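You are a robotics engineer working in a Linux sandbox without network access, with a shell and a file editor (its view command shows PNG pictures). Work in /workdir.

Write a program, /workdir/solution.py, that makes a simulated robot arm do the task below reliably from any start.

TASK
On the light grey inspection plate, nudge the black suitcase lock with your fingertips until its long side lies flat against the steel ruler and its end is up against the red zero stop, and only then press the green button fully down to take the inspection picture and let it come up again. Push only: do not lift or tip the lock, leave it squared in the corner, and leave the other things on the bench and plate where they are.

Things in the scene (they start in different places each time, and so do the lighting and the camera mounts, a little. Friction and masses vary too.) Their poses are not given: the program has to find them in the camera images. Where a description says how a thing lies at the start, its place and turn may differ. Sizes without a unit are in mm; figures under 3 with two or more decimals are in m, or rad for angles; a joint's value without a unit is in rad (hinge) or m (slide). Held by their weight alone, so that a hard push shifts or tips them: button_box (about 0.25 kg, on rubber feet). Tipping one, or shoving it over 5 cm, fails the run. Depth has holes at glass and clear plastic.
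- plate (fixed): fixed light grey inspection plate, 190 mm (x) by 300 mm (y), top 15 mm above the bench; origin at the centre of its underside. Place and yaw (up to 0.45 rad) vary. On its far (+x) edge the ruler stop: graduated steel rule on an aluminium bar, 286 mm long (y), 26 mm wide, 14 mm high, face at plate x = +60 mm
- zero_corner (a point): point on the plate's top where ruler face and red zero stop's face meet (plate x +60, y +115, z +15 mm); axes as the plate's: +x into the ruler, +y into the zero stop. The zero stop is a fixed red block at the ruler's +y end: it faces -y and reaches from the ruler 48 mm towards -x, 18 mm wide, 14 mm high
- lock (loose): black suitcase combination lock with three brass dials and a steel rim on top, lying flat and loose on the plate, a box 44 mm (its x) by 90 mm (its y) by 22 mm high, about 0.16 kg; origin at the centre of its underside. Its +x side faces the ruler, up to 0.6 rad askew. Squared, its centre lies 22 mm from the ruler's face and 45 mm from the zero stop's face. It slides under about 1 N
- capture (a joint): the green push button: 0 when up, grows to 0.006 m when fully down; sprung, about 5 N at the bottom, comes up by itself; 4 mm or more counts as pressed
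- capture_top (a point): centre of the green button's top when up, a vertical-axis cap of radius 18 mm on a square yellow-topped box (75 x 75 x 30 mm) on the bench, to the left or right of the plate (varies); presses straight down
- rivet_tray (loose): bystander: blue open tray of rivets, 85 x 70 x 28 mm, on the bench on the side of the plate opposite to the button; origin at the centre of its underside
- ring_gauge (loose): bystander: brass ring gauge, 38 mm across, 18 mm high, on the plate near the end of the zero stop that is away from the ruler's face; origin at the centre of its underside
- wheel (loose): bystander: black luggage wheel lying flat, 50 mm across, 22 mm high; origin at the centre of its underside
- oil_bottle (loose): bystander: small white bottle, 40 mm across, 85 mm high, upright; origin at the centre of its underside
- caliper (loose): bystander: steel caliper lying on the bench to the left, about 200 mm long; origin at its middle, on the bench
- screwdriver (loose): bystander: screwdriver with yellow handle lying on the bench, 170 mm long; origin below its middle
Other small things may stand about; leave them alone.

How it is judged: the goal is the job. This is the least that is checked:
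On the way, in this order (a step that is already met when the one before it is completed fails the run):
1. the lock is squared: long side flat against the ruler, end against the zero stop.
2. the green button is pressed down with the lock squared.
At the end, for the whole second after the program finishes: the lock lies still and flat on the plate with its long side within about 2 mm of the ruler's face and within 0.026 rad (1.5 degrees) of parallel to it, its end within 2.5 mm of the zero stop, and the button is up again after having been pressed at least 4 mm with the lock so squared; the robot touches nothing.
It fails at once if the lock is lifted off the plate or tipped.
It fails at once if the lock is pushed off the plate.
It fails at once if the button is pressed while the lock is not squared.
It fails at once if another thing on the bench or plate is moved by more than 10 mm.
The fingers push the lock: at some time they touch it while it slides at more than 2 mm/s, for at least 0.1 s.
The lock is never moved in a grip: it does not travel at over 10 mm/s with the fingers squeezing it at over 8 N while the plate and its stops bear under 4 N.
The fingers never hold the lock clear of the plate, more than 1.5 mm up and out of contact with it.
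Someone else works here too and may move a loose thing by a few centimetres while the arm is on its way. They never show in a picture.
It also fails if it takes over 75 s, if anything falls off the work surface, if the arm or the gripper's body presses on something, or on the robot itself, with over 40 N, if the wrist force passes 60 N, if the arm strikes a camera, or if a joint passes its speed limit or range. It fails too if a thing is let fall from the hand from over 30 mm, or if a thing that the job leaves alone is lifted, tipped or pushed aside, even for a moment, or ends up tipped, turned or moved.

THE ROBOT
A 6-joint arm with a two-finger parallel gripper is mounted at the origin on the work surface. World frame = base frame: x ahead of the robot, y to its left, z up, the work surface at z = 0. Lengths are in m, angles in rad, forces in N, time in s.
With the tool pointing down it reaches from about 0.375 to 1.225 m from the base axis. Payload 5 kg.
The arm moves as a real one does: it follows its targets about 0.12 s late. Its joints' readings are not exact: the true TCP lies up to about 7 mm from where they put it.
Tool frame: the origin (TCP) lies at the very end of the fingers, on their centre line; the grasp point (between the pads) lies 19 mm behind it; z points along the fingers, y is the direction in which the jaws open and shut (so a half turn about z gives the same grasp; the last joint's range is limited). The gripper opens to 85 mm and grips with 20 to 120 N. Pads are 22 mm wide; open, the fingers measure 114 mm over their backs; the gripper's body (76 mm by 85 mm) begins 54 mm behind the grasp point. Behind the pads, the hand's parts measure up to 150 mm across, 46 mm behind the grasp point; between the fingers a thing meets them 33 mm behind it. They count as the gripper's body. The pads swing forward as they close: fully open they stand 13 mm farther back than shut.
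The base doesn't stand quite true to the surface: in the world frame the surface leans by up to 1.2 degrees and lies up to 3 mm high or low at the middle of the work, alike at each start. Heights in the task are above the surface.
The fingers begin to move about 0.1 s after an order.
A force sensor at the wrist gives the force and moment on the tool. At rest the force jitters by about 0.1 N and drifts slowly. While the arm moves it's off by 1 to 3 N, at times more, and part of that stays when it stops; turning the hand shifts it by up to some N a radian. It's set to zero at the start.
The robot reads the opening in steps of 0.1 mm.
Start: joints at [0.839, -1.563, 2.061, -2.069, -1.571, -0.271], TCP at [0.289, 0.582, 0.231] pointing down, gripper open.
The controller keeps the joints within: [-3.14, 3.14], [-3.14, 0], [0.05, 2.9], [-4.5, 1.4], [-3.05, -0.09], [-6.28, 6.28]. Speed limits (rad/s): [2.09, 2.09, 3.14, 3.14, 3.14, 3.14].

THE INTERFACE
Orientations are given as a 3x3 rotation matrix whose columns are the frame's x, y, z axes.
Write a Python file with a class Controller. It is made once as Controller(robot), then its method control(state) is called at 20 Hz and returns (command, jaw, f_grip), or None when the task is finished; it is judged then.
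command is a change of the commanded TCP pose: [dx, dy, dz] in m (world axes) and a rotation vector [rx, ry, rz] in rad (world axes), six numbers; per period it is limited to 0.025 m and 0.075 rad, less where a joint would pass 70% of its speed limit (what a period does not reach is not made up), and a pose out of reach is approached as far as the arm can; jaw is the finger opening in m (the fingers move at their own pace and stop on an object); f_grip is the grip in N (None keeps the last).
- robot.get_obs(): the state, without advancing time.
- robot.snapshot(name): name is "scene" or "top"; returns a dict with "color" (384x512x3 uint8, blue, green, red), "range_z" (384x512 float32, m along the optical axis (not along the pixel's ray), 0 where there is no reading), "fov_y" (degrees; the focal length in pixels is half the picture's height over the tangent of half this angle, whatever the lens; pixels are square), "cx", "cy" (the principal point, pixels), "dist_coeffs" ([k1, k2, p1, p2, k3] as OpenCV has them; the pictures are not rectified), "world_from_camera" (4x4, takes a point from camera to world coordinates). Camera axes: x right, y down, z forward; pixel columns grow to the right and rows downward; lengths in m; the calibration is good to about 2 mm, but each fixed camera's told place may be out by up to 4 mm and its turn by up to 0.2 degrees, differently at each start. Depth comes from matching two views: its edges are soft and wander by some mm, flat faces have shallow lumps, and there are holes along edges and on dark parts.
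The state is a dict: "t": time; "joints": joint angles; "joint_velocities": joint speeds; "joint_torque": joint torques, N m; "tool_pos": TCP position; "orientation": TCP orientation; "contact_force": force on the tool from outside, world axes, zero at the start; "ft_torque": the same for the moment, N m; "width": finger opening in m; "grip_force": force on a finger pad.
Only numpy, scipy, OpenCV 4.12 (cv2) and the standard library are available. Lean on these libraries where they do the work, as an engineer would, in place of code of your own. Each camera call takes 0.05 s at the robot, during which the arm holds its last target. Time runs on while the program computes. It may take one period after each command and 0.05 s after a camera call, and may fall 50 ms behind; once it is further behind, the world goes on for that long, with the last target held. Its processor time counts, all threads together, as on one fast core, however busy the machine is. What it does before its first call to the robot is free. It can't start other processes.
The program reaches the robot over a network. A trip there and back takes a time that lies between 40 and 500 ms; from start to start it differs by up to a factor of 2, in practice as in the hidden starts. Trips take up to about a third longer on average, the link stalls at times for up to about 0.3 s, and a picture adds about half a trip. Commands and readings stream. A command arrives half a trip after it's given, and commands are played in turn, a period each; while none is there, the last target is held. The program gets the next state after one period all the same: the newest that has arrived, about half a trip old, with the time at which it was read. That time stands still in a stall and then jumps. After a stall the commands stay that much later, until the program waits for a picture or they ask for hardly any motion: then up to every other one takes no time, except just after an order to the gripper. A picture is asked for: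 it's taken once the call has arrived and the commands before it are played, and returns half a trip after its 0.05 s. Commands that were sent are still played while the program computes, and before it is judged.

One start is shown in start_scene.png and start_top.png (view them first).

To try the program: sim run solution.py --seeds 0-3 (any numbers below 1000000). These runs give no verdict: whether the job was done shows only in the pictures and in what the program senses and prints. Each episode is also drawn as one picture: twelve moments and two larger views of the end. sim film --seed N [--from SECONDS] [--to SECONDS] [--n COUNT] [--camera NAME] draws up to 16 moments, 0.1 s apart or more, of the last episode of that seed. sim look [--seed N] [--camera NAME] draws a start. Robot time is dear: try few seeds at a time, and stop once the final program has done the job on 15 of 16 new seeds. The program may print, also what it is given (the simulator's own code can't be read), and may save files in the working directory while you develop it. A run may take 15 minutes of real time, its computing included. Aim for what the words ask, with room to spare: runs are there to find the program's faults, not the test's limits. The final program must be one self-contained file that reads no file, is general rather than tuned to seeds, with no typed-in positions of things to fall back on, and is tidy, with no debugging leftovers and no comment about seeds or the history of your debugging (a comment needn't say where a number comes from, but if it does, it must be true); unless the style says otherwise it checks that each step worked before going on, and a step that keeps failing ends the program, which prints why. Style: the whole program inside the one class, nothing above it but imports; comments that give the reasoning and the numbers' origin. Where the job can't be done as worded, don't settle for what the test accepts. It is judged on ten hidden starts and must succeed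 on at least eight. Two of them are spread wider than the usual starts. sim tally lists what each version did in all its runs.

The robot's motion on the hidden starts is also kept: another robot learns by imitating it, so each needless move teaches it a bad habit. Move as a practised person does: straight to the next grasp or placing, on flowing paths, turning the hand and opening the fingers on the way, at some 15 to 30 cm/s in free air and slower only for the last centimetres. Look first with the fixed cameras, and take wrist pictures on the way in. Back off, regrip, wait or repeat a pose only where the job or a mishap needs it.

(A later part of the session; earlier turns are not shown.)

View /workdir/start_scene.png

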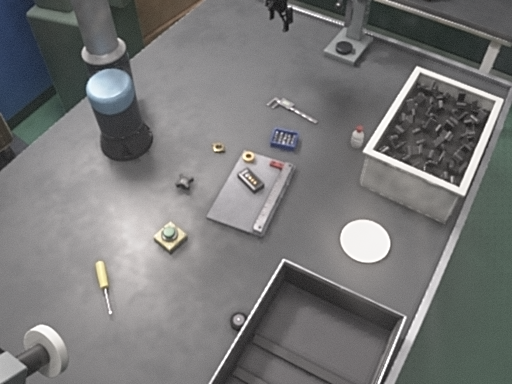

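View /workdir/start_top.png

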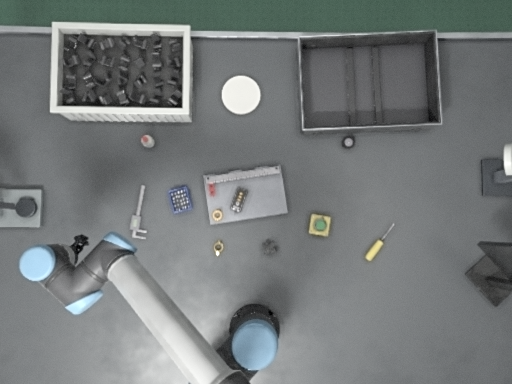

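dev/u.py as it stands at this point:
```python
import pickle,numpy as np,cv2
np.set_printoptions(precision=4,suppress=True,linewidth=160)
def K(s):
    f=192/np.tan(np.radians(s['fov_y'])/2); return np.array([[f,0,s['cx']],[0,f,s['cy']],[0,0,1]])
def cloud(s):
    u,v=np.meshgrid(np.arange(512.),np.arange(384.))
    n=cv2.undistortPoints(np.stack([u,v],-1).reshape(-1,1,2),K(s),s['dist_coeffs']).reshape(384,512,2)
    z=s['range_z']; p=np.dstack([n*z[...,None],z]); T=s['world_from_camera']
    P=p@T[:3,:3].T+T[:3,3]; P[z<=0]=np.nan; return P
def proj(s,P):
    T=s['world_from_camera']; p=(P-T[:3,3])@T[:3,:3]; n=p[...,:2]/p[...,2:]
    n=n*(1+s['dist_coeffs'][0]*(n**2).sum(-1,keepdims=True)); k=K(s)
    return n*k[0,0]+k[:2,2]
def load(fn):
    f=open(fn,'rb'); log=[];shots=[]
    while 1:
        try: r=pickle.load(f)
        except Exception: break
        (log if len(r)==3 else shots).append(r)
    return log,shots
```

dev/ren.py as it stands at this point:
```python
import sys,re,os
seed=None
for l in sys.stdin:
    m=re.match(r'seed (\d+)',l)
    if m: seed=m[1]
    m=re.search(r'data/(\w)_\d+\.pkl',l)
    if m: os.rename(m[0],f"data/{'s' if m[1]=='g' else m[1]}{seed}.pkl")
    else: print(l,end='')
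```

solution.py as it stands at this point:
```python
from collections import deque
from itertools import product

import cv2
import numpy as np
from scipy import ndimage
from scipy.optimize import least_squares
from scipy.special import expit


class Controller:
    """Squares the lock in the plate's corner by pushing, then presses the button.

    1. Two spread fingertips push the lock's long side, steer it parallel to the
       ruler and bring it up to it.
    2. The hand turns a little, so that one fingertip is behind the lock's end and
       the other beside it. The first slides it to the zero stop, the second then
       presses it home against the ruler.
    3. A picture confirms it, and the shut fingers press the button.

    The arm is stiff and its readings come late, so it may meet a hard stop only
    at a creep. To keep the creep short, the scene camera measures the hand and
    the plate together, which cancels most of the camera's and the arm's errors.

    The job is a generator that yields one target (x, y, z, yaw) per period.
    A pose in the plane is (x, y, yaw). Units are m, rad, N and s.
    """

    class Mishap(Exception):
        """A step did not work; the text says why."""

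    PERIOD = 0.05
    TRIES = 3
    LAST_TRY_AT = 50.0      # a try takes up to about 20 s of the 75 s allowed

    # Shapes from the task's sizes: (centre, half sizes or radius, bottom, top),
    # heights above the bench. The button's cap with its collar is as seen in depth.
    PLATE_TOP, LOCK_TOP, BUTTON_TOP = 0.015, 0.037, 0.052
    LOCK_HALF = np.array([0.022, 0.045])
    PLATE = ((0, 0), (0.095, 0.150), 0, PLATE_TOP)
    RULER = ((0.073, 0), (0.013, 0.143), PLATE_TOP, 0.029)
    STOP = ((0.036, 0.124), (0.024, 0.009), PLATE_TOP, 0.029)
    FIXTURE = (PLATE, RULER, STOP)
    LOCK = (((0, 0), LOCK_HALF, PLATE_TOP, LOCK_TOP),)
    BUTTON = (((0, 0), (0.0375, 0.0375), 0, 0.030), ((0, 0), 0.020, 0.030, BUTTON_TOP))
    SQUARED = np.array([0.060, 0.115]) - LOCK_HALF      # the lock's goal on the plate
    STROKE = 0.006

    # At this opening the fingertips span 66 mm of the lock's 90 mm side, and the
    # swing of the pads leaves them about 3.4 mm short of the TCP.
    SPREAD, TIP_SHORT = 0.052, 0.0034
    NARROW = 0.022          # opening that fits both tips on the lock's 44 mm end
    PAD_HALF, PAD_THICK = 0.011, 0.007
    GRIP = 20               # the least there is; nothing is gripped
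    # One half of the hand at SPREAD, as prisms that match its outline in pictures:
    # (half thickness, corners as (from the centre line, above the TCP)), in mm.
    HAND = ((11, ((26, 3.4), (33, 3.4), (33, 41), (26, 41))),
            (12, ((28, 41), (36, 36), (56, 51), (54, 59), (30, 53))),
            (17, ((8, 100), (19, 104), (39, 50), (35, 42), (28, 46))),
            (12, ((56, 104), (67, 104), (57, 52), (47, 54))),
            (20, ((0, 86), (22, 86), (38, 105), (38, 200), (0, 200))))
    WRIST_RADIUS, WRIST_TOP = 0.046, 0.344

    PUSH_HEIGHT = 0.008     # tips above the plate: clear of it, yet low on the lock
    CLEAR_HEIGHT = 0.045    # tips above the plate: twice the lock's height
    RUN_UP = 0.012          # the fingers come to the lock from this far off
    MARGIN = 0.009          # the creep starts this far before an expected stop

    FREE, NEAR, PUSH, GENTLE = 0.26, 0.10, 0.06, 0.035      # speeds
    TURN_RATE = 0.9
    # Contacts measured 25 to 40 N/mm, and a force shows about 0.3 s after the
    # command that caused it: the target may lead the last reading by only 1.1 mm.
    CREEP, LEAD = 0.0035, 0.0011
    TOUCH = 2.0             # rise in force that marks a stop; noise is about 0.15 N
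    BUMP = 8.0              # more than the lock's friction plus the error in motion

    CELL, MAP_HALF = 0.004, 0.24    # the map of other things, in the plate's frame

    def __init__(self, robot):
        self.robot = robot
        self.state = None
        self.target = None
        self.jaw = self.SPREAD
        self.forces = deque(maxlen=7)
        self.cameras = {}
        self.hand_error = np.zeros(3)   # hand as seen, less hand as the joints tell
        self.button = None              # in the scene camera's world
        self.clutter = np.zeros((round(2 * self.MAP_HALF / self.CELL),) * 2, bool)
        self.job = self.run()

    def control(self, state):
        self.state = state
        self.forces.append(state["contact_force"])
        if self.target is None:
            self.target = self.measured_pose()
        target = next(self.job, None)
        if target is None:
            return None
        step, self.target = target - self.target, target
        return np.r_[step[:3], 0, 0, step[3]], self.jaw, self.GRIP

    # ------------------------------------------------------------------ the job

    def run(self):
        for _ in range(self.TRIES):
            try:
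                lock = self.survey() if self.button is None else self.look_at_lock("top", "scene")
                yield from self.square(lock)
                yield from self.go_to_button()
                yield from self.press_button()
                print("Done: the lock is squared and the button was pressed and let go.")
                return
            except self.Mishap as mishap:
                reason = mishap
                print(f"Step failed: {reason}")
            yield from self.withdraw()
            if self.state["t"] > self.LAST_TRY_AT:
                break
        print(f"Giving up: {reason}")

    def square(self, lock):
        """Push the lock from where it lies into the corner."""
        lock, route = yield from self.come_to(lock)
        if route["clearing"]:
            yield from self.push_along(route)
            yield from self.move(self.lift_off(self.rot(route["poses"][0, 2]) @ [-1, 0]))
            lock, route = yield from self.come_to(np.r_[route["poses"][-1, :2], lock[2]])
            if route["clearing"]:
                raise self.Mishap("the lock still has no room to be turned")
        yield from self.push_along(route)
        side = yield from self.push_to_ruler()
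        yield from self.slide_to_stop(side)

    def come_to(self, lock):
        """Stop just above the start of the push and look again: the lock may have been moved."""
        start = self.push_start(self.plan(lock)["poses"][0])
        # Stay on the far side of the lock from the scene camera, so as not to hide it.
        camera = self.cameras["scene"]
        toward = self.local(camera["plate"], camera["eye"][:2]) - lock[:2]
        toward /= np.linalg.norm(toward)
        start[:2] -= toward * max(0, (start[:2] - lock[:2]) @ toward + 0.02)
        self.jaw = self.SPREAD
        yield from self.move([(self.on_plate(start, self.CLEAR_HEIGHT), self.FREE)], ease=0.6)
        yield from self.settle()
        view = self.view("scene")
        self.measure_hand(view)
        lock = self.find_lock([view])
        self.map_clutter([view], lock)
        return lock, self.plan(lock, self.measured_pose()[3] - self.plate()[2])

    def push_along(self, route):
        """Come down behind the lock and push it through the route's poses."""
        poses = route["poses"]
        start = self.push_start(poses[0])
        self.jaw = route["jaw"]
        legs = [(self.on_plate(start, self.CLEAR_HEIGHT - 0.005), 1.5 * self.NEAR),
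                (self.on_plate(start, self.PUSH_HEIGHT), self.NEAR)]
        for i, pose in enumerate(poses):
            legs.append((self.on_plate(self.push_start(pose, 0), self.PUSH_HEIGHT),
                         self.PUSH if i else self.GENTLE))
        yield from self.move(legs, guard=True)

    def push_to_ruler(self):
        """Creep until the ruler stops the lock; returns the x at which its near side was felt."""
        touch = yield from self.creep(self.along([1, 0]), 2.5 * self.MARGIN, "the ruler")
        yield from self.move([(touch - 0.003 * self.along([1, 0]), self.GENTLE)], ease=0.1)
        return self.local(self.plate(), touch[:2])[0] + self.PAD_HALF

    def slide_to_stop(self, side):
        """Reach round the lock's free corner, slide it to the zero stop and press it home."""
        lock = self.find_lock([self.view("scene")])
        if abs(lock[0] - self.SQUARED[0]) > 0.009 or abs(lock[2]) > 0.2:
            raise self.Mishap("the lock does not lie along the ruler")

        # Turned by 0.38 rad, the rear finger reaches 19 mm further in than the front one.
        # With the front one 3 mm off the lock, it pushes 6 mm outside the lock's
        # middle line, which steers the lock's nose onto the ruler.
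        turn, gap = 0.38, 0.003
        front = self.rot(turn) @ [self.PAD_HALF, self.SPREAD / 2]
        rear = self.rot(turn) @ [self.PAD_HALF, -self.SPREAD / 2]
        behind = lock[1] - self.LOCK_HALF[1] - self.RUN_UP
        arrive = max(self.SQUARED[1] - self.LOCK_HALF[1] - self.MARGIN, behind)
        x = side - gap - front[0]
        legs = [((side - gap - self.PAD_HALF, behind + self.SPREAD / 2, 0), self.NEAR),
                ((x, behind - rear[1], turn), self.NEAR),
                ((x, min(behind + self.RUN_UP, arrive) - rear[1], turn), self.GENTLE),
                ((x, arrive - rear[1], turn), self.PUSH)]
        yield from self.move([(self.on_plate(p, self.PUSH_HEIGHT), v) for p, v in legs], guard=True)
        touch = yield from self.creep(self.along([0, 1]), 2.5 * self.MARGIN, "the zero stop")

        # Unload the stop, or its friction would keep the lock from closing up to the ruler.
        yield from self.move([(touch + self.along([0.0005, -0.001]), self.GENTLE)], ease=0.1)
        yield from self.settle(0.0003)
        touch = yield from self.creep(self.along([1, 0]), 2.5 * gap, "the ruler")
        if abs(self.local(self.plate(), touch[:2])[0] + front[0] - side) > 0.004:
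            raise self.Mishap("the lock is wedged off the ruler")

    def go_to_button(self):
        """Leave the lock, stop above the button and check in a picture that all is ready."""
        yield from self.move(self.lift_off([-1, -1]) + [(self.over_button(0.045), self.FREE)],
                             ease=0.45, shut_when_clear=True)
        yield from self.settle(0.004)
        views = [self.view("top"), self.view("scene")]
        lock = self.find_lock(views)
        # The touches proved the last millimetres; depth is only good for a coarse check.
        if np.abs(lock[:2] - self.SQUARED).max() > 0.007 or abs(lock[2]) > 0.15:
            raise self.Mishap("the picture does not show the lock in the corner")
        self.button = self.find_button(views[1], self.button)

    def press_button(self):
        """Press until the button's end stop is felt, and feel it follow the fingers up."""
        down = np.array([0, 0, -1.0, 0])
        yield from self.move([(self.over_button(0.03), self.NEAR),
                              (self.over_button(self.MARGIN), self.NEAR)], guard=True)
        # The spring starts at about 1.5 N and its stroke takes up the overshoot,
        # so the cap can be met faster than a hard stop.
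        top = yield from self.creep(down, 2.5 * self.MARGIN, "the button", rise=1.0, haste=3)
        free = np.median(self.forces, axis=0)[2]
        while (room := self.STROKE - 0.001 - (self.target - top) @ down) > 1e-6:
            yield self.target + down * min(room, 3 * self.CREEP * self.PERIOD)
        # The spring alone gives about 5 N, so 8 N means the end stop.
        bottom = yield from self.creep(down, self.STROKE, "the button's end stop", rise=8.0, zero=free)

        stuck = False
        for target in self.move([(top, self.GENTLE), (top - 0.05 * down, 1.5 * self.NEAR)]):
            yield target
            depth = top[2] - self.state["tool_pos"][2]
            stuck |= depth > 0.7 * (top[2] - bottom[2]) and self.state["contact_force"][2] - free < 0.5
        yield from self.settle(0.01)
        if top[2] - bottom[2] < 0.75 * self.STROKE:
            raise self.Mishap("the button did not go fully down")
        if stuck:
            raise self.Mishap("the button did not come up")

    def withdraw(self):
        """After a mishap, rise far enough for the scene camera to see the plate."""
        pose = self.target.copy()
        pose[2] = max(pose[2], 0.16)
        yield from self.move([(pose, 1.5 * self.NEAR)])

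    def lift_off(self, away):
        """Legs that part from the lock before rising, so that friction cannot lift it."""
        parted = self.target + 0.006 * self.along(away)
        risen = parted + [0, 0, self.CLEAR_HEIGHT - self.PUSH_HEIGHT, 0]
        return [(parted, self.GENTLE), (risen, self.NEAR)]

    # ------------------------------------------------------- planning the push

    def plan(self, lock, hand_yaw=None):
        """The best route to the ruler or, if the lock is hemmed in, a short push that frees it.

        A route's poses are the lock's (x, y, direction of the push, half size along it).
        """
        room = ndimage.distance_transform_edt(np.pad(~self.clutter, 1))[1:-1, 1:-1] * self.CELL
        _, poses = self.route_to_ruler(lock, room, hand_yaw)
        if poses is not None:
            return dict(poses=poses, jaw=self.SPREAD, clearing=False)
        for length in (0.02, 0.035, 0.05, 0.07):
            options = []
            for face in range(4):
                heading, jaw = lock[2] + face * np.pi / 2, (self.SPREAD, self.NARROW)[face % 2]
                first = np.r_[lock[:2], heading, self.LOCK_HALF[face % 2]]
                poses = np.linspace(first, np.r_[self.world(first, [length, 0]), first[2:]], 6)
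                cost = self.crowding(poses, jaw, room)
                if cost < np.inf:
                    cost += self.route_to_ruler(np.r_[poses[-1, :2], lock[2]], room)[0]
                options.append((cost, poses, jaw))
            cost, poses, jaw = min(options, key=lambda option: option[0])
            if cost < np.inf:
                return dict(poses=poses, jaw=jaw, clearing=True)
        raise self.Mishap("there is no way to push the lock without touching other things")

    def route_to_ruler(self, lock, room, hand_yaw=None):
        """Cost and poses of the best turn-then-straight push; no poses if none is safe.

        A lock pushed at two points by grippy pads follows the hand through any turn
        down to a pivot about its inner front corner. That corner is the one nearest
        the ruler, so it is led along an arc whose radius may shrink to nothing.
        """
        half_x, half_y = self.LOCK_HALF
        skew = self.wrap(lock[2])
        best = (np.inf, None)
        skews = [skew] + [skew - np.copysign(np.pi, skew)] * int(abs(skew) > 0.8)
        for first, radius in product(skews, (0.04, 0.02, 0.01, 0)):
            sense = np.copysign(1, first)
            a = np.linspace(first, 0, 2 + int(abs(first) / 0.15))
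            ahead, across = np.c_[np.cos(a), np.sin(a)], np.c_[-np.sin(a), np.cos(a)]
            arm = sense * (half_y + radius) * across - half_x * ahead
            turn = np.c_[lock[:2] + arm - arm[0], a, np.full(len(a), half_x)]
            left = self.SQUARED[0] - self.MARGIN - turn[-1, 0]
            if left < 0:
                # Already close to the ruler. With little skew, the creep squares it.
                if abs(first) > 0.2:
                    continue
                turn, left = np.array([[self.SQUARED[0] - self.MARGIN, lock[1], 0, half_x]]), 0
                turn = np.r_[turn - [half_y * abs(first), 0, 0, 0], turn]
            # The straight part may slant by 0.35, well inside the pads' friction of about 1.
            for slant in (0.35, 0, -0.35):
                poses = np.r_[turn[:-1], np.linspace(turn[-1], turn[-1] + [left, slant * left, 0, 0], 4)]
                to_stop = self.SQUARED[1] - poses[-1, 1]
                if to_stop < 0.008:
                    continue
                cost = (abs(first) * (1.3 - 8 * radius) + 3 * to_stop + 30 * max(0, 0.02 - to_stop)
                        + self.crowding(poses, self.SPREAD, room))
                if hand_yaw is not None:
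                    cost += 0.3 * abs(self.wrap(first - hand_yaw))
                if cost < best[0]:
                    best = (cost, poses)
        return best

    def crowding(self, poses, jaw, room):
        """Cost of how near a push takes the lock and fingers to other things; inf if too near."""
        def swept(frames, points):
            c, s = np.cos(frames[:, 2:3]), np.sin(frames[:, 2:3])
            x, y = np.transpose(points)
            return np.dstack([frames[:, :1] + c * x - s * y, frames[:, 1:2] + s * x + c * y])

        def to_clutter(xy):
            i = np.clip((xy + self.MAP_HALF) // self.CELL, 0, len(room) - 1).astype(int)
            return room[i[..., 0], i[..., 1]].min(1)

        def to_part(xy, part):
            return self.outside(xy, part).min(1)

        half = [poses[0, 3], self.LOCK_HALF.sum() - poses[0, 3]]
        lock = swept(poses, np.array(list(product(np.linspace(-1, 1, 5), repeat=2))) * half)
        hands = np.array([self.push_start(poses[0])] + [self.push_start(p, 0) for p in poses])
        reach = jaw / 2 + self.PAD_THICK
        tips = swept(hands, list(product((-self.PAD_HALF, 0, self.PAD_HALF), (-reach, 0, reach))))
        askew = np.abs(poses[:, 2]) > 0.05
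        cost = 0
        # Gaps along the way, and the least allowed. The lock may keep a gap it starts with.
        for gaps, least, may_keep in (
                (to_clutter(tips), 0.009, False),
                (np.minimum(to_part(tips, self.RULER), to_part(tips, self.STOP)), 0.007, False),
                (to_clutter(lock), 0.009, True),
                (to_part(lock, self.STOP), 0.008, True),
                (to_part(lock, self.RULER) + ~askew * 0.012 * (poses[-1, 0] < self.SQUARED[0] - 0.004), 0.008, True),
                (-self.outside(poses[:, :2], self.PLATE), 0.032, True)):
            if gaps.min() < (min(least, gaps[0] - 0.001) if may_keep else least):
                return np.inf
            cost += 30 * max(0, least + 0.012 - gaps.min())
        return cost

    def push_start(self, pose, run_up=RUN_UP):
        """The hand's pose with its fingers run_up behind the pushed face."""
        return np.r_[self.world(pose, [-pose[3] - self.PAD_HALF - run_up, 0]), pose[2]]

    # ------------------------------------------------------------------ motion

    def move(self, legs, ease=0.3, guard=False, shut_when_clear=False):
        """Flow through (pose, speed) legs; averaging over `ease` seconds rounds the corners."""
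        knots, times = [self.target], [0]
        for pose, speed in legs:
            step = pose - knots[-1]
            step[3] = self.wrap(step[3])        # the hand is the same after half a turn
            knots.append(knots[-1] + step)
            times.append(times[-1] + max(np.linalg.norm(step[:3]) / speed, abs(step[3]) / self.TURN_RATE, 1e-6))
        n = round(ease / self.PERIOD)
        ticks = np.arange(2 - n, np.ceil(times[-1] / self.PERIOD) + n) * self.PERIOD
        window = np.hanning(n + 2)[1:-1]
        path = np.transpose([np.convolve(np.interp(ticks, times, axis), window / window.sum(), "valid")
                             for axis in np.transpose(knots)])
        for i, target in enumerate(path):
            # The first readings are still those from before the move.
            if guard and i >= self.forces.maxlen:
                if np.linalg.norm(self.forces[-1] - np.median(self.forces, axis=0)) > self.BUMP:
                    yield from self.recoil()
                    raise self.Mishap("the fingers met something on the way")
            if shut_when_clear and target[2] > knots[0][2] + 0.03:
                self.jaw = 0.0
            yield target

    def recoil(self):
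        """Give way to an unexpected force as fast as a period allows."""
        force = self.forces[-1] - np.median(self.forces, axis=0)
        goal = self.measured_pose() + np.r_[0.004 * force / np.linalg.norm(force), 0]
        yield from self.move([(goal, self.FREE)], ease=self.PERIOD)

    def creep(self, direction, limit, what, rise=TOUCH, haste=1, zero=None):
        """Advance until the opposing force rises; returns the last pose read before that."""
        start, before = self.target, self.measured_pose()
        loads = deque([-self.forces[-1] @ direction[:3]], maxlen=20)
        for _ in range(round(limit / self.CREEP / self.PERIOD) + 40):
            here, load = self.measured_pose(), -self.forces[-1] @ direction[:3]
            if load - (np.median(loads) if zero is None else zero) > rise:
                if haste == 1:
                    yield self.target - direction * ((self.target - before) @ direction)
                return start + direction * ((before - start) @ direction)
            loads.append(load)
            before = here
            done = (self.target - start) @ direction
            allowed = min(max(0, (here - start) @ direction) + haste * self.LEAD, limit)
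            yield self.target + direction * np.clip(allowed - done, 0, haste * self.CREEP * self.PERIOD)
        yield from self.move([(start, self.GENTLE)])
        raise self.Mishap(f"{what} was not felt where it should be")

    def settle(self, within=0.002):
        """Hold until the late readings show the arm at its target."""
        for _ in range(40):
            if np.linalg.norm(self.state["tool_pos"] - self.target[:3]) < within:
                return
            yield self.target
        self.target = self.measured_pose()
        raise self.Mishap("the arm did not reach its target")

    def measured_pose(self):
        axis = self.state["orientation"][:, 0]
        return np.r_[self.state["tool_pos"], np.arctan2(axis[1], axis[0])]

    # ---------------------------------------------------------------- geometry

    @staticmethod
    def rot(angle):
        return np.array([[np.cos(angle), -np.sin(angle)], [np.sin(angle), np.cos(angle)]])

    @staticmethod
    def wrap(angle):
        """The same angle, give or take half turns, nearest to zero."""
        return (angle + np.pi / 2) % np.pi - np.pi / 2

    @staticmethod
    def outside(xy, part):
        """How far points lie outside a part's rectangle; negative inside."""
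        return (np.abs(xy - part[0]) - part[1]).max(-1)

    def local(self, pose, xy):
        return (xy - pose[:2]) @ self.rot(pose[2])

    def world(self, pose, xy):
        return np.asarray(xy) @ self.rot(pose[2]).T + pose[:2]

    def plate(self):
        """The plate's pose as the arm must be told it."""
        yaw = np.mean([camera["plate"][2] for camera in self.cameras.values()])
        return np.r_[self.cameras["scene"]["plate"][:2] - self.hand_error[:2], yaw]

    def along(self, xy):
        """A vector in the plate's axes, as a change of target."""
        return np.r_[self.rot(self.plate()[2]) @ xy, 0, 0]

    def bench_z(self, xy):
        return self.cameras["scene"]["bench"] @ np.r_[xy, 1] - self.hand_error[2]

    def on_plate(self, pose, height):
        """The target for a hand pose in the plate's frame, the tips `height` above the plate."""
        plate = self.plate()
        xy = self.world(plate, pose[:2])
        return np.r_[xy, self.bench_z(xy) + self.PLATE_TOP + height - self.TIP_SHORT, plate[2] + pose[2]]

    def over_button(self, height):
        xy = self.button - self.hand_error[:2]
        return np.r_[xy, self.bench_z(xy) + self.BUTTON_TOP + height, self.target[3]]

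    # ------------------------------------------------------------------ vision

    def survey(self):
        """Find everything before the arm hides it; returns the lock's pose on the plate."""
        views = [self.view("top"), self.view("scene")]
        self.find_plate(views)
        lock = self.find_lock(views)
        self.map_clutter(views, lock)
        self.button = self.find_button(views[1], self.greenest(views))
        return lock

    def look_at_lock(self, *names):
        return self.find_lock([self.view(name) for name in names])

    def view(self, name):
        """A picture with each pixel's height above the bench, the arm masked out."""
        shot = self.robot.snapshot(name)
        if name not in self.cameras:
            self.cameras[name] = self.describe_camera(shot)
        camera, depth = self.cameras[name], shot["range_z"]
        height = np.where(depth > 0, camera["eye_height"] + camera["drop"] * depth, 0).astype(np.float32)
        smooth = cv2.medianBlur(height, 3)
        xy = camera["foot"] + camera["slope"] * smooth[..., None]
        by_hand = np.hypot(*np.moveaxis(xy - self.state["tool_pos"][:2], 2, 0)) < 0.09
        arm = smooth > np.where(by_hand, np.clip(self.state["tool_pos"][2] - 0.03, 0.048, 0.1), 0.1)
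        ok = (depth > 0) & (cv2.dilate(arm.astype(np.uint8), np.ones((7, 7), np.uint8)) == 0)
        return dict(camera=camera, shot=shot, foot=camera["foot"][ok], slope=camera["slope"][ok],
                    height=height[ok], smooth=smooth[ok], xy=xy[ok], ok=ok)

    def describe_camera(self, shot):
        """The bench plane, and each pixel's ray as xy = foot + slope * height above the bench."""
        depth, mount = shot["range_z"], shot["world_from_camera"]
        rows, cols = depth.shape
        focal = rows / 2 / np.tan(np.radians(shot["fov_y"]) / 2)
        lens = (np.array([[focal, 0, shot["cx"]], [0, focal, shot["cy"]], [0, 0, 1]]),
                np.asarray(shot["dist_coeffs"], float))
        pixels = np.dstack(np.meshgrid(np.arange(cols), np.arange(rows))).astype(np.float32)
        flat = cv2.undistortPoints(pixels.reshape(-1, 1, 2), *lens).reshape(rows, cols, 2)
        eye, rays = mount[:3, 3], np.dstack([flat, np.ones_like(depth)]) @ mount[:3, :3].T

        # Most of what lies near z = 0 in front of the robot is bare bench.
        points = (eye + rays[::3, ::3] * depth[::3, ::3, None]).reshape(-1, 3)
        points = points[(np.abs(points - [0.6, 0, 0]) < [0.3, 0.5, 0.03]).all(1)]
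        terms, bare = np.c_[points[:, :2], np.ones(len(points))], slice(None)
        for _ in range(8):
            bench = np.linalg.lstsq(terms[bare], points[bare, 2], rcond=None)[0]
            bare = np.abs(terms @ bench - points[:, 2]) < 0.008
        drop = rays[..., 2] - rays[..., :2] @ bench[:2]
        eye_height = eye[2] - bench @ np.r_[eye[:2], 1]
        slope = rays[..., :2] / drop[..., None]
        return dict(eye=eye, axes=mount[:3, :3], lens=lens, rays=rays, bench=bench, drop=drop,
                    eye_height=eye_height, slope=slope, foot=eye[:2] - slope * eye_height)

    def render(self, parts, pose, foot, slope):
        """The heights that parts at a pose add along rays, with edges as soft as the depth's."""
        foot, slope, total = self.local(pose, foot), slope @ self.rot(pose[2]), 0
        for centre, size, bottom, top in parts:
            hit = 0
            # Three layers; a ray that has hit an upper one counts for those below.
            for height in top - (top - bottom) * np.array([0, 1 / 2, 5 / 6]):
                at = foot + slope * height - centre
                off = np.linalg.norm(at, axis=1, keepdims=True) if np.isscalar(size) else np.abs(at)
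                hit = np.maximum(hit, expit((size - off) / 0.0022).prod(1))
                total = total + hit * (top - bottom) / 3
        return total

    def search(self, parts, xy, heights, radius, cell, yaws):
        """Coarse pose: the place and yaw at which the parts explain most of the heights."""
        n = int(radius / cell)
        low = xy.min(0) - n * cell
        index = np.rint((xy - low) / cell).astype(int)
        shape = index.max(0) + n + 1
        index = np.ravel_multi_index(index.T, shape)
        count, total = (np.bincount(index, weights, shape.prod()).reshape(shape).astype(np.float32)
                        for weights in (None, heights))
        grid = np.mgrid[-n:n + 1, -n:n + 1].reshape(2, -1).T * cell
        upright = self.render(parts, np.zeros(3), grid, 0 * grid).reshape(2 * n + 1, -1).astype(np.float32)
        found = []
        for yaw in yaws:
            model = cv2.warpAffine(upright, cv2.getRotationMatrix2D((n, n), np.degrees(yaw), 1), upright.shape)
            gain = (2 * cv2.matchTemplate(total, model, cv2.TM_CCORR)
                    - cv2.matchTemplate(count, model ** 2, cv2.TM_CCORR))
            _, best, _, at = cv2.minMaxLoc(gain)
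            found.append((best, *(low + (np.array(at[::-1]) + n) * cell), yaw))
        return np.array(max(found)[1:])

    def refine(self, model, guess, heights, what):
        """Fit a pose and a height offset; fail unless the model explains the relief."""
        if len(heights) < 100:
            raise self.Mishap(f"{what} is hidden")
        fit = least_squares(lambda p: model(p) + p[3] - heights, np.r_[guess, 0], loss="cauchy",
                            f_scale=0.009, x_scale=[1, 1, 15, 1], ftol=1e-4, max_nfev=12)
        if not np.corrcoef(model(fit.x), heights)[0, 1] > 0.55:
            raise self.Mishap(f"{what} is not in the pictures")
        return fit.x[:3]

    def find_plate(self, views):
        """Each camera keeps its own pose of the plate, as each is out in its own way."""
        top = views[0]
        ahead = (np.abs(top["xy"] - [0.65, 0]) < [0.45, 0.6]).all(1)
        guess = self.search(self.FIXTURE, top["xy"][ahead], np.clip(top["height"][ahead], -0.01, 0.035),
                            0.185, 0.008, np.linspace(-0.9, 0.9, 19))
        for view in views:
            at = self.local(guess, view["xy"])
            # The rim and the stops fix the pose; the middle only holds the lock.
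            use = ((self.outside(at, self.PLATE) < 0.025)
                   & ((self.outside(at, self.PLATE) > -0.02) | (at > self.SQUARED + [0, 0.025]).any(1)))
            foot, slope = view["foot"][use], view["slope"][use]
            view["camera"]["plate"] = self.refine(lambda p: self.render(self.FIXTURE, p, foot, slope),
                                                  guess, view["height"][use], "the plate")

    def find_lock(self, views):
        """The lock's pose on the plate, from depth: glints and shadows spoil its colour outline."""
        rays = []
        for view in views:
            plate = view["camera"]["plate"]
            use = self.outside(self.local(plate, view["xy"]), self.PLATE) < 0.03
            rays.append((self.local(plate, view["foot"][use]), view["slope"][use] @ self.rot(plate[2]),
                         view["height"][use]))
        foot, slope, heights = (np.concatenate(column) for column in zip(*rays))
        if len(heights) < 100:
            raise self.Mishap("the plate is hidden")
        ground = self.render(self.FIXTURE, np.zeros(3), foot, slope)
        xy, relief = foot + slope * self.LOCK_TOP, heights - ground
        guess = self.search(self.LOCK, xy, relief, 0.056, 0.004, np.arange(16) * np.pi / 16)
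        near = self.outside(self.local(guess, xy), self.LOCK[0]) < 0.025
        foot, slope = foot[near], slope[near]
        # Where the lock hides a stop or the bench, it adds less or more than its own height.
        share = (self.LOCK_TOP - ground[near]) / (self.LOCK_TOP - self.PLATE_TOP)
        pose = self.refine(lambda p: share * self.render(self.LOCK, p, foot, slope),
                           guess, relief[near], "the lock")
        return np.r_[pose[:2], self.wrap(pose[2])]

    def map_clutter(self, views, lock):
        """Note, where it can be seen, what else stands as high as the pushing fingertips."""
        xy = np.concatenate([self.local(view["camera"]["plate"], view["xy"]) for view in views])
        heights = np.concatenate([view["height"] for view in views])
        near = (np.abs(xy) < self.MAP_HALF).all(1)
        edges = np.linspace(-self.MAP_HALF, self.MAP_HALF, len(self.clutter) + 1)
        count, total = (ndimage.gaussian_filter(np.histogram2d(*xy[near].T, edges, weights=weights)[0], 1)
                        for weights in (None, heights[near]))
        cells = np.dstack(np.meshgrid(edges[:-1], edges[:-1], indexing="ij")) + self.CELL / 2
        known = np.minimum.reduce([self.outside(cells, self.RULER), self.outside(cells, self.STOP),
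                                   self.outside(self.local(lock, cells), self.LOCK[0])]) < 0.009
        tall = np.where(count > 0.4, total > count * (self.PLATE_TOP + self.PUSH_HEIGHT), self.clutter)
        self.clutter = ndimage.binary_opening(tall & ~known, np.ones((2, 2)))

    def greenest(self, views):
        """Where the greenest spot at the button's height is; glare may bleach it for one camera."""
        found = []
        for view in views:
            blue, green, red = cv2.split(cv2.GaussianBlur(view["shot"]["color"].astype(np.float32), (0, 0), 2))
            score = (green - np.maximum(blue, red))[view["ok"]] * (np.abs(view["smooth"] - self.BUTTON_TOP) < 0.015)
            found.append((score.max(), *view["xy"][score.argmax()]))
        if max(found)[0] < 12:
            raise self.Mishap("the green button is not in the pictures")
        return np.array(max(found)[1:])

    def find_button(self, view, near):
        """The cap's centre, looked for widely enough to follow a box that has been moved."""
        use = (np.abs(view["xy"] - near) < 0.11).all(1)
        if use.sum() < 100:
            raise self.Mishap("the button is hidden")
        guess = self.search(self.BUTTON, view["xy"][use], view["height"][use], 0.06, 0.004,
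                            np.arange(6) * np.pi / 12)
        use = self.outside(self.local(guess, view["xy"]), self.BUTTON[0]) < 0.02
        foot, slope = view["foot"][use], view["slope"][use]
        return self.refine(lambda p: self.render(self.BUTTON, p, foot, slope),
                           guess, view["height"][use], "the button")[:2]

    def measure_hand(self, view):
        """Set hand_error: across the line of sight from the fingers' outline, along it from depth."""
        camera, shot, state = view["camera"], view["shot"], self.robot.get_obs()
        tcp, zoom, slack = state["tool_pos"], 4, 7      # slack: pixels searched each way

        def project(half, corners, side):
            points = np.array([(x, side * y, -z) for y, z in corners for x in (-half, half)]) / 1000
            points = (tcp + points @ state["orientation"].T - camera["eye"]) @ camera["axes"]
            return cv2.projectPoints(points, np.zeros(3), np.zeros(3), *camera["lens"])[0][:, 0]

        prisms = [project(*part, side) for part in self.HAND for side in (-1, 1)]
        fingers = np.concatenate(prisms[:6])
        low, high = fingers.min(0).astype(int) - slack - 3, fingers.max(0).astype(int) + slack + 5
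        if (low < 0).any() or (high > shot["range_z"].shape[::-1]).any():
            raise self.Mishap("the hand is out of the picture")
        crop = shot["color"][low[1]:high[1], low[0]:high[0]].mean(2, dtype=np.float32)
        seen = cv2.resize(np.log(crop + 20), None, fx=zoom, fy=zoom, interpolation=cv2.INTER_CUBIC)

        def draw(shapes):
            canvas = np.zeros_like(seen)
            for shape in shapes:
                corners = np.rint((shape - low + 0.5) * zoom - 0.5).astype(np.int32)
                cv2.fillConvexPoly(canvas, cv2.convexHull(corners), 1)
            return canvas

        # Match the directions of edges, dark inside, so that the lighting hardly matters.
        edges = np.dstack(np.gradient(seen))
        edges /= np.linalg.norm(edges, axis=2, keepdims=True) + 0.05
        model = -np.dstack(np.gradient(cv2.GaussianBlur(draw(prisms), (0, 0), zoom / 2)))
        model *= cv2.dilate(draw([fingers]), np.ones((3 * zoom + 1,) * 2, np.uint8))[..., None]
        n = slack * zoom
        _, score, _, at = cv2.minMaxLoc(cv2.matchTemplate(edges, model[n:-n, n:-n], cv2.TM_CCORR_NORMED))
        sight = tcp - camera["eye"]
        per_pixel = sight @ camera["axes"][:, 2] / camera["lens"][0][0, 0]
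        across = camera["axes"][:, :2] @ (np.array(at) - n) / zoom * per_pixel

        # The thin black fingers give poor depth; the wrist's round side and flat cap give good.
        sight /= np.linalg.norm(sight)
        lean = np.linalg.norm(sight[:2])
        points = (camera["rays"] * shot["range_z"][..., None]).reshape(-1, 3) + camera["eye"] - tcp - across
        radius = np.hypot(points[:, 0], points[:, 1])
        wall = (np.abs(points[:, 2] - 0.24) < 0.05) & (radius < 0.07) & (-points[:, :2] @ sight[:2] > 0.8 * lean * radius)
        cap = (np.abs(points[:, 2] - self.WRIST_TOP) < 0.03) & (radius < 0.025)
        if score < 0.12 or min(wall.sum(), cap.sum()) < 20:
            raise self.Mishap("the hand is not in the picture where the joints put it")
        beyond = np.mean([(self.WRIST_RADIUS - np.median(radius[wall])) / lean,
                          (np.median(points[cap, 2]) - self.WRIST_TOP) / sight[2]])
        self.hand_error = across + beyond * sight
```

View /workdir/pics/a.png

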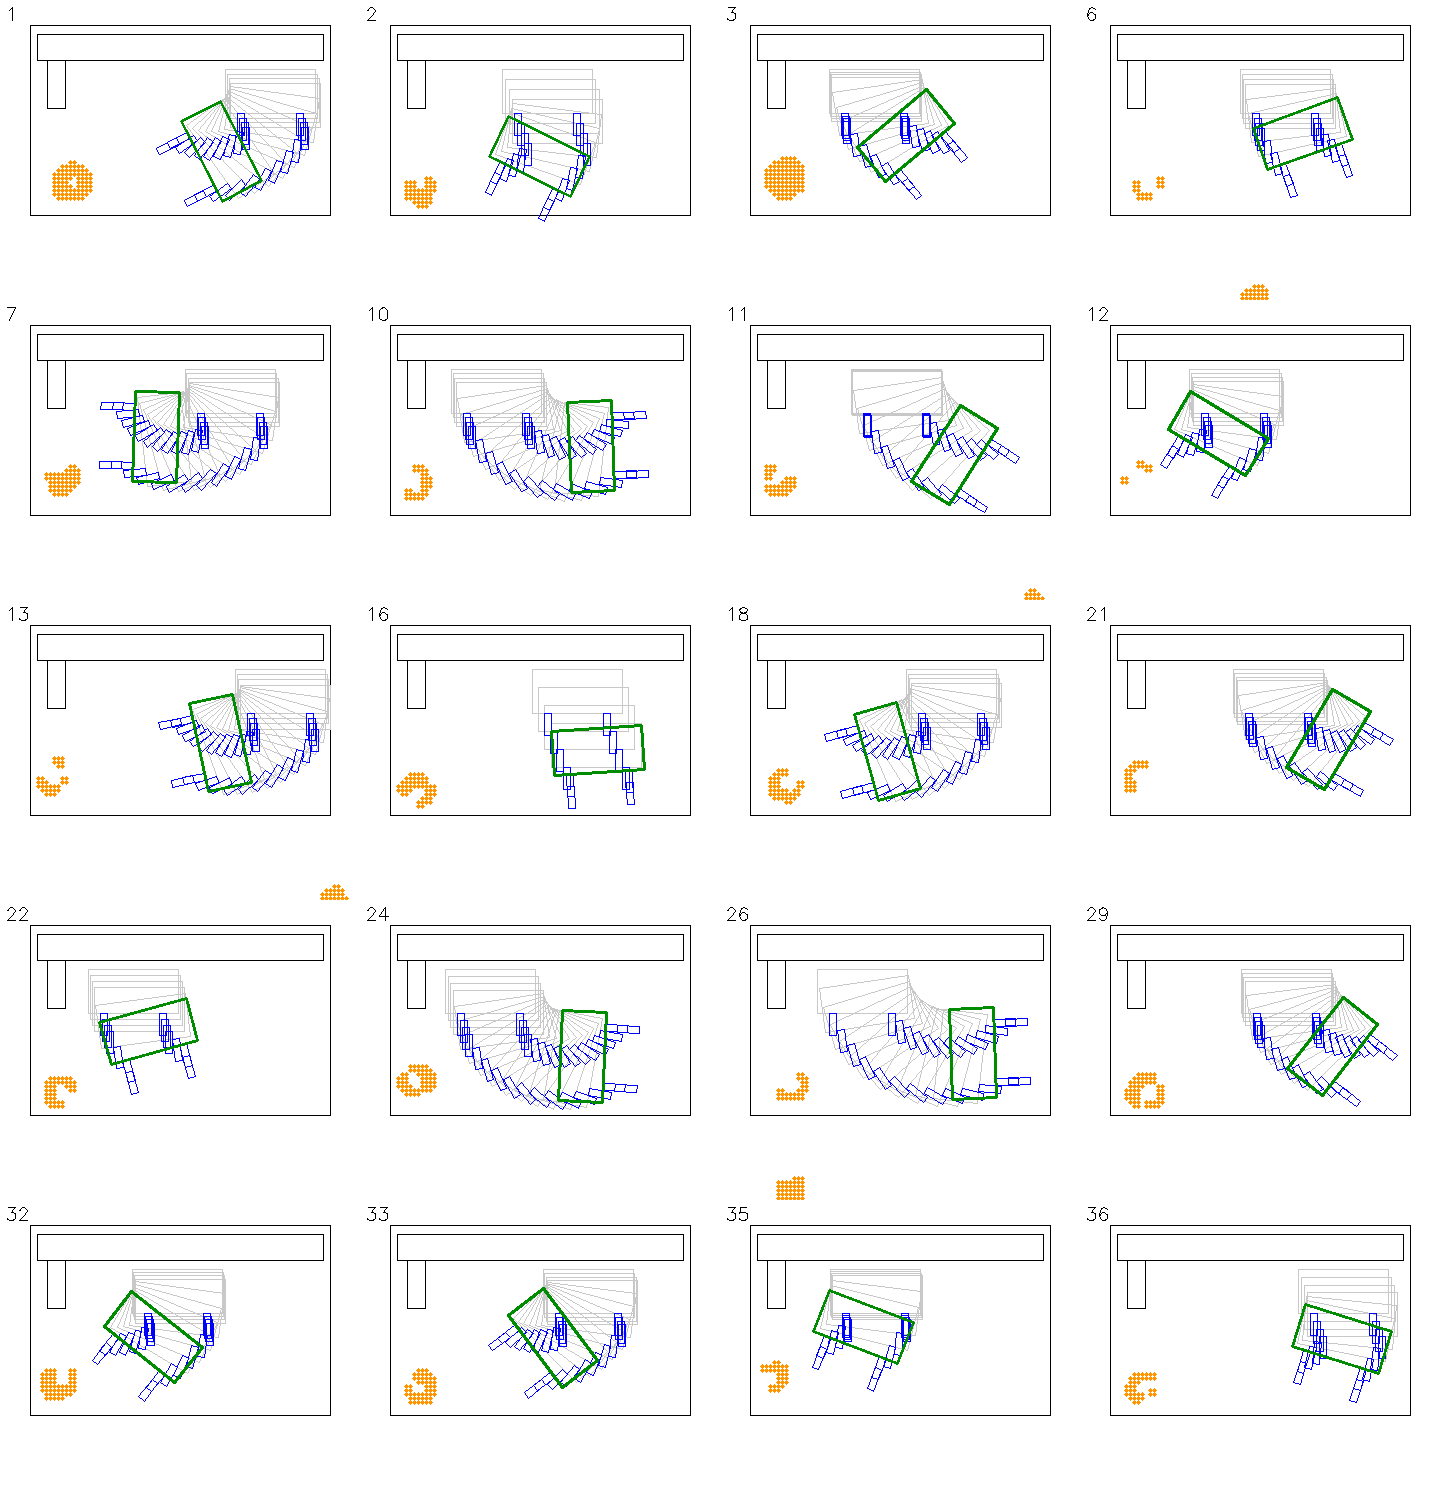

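```bash
cd /workdir; cat > dev/t4.py <<'E'
from u import *
import sys; sys.path.insert(0,'.')
from solution import Controller as C
def hand(s,st,gam,c,HAND,local):
    tcp,R=st['tool_pos'],st['orientation']; Z=4
    parts=[proj(s,tcp+np.array([(a*t,side*y,-h) for y,h in pts for a in(-1,1)])/1000@R.T) for t,pts in HAND for side in(-1,1)]
    f=np.vstack(parts[:6]); lo=np.floor(f.min(0)).astype(int)-10; hi=np.ceil(f.max(0)).astype(int)+11
    crop=s['color'][lo[1]:hi[1],lo[0]:hi[0]].mean(2).astype(np.float32)
    g=cv2.resize(np.log(crop+20) if gam==0 else (crop/255)**gam,None,fx=Z,fy=Z,interpolation=cv2.INTER_CUBIC)
    def draw(ps):
        m=np.zeros_like(g)
        for p in ps: cv2.fillConvexPoly(m,cv2.convexHull(np.rint((p-lo+.5)*Z-.5).astype(np.int32)),1)
        return m
    G=np.dstack(np.gradient(g)); N=np.linalg.norm(G,axis=2)
    if local: N=cv2.blur(cv2.dilate(N,np.ones((11,11))),(7,7))
    G/=N[...,None]+c
    n=7*Z; M=-np.dstack(np.gradient(cv2.GaussianBlur(draw(parts),(0,0),2)))*cv2.dilate(draw([f]),np.ones((13,13)))[...,None]
    S=cv2.matchTemplate(G,M[n:-n,n:-n],cv2.TM_CCORR)/np.linalg.norm(M,axis=2).sum()
    _,sc,_,at=cv2.minMaxLoc(S); return np.r_[(np.array(at)-n)/Z,sc]
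D=load('data/p0.pkl')[1][1:11]+load('data/q0.pkl')[1][1:4]
for gam,c,loc in((0,.05,0),(0,.02,1),(1,.01,1),(2.2,.005,1)):
    print(gam,c); print(np.array([hand(sh['scene'],st,gam,c,C.HAND,loc) for sh,st in D]).T.round(2))
E
python3 dev/t4.py
```

```text
0 0.05
[[-0.25 -0.25  0.   -0.5  -1.25 -0.5   0.   -1.25 -1.25 -0.25 -0.5  -0.75 -1.  ]
 [-2.5  -2.5  -2.25 -2.25 -2.   -2.25 -2.5  -2.5  -2.25 -7.   -2.5  -2.5  -2.75]
 [ 0.44  0.49  0.5   0.41  0.5   0.39  0.5   0.52  0.47  0.27  0.46  0.45  0.5 ]]
0 0.02
[[-0.25  0.    0.25 -1.   -1.25 -0.5   0.25 -1.25 -1.25  0.   -0.5  -0.75 -1.  ]
 [-2.25 -2.5  -2.25 -7.   -2.25 -2.5  -2.5  -2.5  -2.25 -7.   -2.5  -2.5  -2.75]
 [ 0.41  0.45  0.45  0.36  0.45  0.35  0.46  0.49  0.43  0.23  0.4   0.4   0.44]]
1 0.01
[[-0.25 -0.25  0.   -0.5  -1.25 -0.5   0.   -1.25 -1.25 -0.25 -0.5  -0.75 -1.  ]
 [-2.   -2.25 -2.   -2.   -2.   -2.25 -2.25 -2.25 -2.   -7.   -2.   -2.   -2.5 ]
 [ 0.42  0.48  0.5   0.41  0.49  0.37  0.49  0.51  0.46  0.26  0.42  0.42  0.46]]
2.2 0.005
[[-0.25 -0.25  0.   -0.5  -1.   -0.5   0.   -1.25 -1.25 -0.25 -0.5  -0.75 -1.  ]
 [-1.75 -1.75 -1.5  -1.75 -1.5  -1.75 -2.   -2.   -1.75 -7.   -1.5  -1.75 -2.  ]
 [ 0.42  0.49  0.55  0.48  0.52  0.39  0.52  0.51  0.47  0.28  0.42  0.42  0.44]]
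```

```bash
cd /workdir; python3 - <<'E'
s=open('solution.py').read()
s=s[:s.index("    def measure_hand")]+'''    def measure_hand(self, view):
        """Set hand_error: roughly from the wrist's depth, then finely from the fingers' outline."""
        state = self.robot.get_obs()
        tcp = state["tool_pos"] + self.wrist_offset(view, state["tool_pos"])
        self.hand_error = tcp + self.outline_offset(view, tcp, state["orientation"]) - state["tool_pos"]

    def wrist_offset(self, view, tcp):
        """The thin black fingers give poor depth; the wrist's round side and flat cap give good."""
        camera = view["camera"]
        points = (camera["rays"] * view["shot"]["range_z"][..., None]).reshape(-1, 3) + camera["eye"] - tcp
        radius = np.hypot(points[:, 0], points[:, 1])
        toward = (camera["eye"] - tcp)[:2]
        facing = points[:, :2] @ toward > 0.6 * radius * np.linalg.norm(toward)
        wall = points[facing & (radius < 0.07) & (np.abs(points[:, 2] - 0.24) < 0.05), :2]
        cap = points[(radius < 0.025) & (np.abs(points[:, 2] - self.WRIST_TOP) < 0.03), 2]
        if min(len(wall), len(cap)) < 20:
            raise self.Mishap("the wrist is not in the picture where the joints put it")
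        axis = least_squares(lambda c: np.linalg.norm(wall - c, axis=1) - self.WRIST_RADIUS, np.zeros(2),
                             loss="soft_l1", f_scale=0.003).x
        return np.r_[axis, np.median(cap) - self.WRIST_TOP]

    def outline_offset(self, view, tcp, orientation):
        """The shift across the line of sight that lays the model's fingers on the pictured ones."""
        camera, color = view["camera"], view["shot"]["color"]
        zoom, slack = 4, 3      # quarter pixels, searched for 3 pixels each way

        def project(half, corners, side):
            points = np.array([(x, side * y, -z) for y, z in corners for x in (-half, half)]) / 1000
            points = (tcp + points @ orientation.T - camera["eye"]) @ camera["axes"]
            return cv2.projectPoints(points, np.zeros(3), np.zeros(3), *camera["lens"])[0][:, 0]

        prisms = [project(*part, side) for part in self.HAND for side in (-1, 1)]
        fingers = np.concatenate(prisms[:6])
        low, high = fingers.min(0).astype(int) - slack - 3, fingers.max(0).astype(int) + slack + 5
        if (low < 0).any() or (high > color.shape[1::-1]).any():
            raise self.Mishap("the hand is out of the picture")
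        # Undo the gamma, or blur would make the dark fingers look thin and short.
        light = (color[low[1]:high[1], low[0]:high[0]].mean(2, dtype=np.float32) / 255) ** 2.2
        seen = cv2.resize(light, None, fx=zoom, fy=zoom, interpolation=cv2.INTER_CUBIC)

        def draw(shapes):
            canvas = np.zeros_like(seen)
            for shape in shapes:
                corners = np.rint((shape - low + 0.5) * zoom - 0.5).astype(np.int32)
                cv2.fillConvexPoly(canvas, cv2.convexHull(corners), 1)
            return canvas

        # Scale each edge by the strongest near it, so that the lighting hardly matters.
        edges = np.dstack(np.gradient(seen))
        around = np.ones((3 * zoom + 1,) * 2, np.uint8)
        edges /= cv2.blur(cv2.dilate(np.linalg.norm(edges, axis=2), around), (7, 7))[..., None] + 0.003
        model = -np.dstack(np.gradient(cv2.GaussianBlur(draw(prisms), (0, 0), zoom / 2)))
        model *= cv2.dilate(draw([fingers]), around)[..., None]
        n = slack * zoom
        _, score, _, at = cv2.minMaxLoc(cv2.matchTemplate(edges, model[n:-n, n:-n], cv2.TM_CCORR))
        if score < 0.12 * np.linalg.norm(model, axis=2).sum():
            raise self.Mishap("the fingers are not in the picture where the joints put them")
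        per_pixel = (tcp - camera["eye"]) @ camera["axes"][:, 2] / camera["lens"][0][0, 0]
        return camera["axes"][:, :2] @ (np.array(at) - n) / zoom * per_pixel
'''
s=s.replace('''        self.clutter = ndimage.binary_opening(tall & ~known, np.ones((2, 2)))
''','''        self.clutter = ndimage.binary_opening(tall & ~known, np.ones((2, 2)))

        # The hollow ring gauge shows only in patches, so it is found as a whole disc.
        bare = (self.outside(cells, self.PLATE) < -0.003) & ~known
        disc = cv2.getStructuringElement(cv2.MORPH_ELLIPSE, (int(2 * self.RING_RADIUS / self.CELL),) * 2)
        relief = bare * (total - count * self.PLATE_TOP) / np.maximum(count, 0.4)
        relief = cv2.filter2D(relief, -1, disc / disc.sum())
        if relief.max() > 0.006:
            ring = cells.reshape(-1, 2)[relief.argmax()]
            self.clutter |= np.linalg.norm(cells - ring, axis=2) < self.RING_RADIUS + self.CELL / 2
''')
s=s.replace("    STROKE = 0.006\n","    STROKE, RING_RADIUS = 0.006, 0.019\n")
s=s.replace("MARGIN = 0.009 ","MARGIN = 0.010 ")
open('solution.py','w').write(s)
E
sed 's/        if relief.max() > 0.006:/        print("ring",relief.max().round(4),cells.reshape(-1, 2)[relief.argmax()],relief[cells[...,1]<.06].max().round(4))\n&/' solution.py > /tmp/solution.py; sed "s#insert(0,'.')#insert(0,'/tmp')#" dev/t3.py > dev/t3b.py; OMP_NUM_THREADS=1 python3 dev/t3b.py | grep -v False
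cat > dev/wrap.py <<'E'


import pickle as _pk, time as _tm, os as _os
_Base=Controller
class _R:
    def __init__(s,r,c): s.r=r; s.c=c
    def get_obs(s): return s.r.get_obs()
    def snapshot(s,n):
        x=s.r.snapshot(n); _pk.dump(({n:x,'tag':s.c.tag()},s.r.get_obs()),s.c.f); return x
class Controller(_Base):
    def __init__(s,robot):
        fn='data/r_%d.pkl'%(_tm.time_ns()%10**12); print(fn); s.f=open(fn,'wb'); s._t=''; super().__init__(_R(robot,s))
    def tag(s): return s._t
    def control(s,st):
        o=super().control(st); g=s.job; t=[]
        while g is not None and hasattr(g,'gi_code'): t.append(g.gi_code.co_name); g=g.gi_yieldfrom
        s._t='/'.join(t[-2:]); _pk.dump((s._t,s.target.copy(),st),s.f); s.f.flush(); return o
    def find_lock(s,v):
        l=super().find_lock(v); print('%.1f lock'%s.state['t'],(l*[1000,1000,57.3]).round(1)); return l
    def find_button(s,*a):
        l=super().find_button(*a)
        if s.button is not None: print('button moved',((l-s.button)*1000).round(1))
        return l
    def measure_hand(s,v):
        super().measure_hand(v); print('hand',(s.hand_error*1000).round(1))
    def creep(s,d,lim,what,**k):
        a=s.target.copy(); r=yield from super().creep(d,lim,what,**k); print('%.1f'%s.state['t'],what,'after %.1f'%((r-a)@d*1000)); return r
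E
cat > dev/go.sh <<'E'
cd /workdir; cat solution.py dev/wrap.py > dev/logged.py; sim run dev/logged.py --seeds $1 | python3 dev/ren.py | grep -v -e printed: | sed 's/(forces smoothed.*limit)//' | awk '/^seed/{printf "\n%s\n",$0;next}{gsub(/ +/," ");printf "%s |",$0}'
E
```

```text
ring 0.009 [-0.062  0.126] 0.0024
ring 0.0112 [-0.062  0.11 ] 0.0013
ring 0.0087 [-0.07   0.122] 0.003
ring 0.0113 [-0.058  0.114] 0.0018
ring 0.0063 [-0.058  0.122] 0.0023
ring 0.0105 [-0.066  0.126] 0.0015
ring 0.0075 [-0.066  0.114] 0.0029
ring 0.0095 [-0.058  0.118] 0.0026
ring 0.01 [-0.066  0.118] 0.0026
ring 0.0115 [-0.07   0.118] 0.0022
ring 0.0081 [-0.062  0.122] 0.0021
ring 0.0086 [-0.058  0.122] 0.003
ring 0.0075 [-0.058  0.122] 0.0036
Traceback (most recent call last):
  File "/workdir/dev/t3b.py", line 24, in <module>
    l=c.survey(); t1=time.process_time(); r=c.plan(l); print(i,l,r['poses'][0,2].round(2),r['clearing'],c.button,round(t1-t,2),round(time.process_time()-t1,3))
                                            ~~~~~~^^^
  File "/tmp/solution.py", line 271, in plan
    raise self.Mishap("there is no way to push the lock without touching other things")
solution.Controller.Mishap: there is no way to push the lock without touching other things
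```

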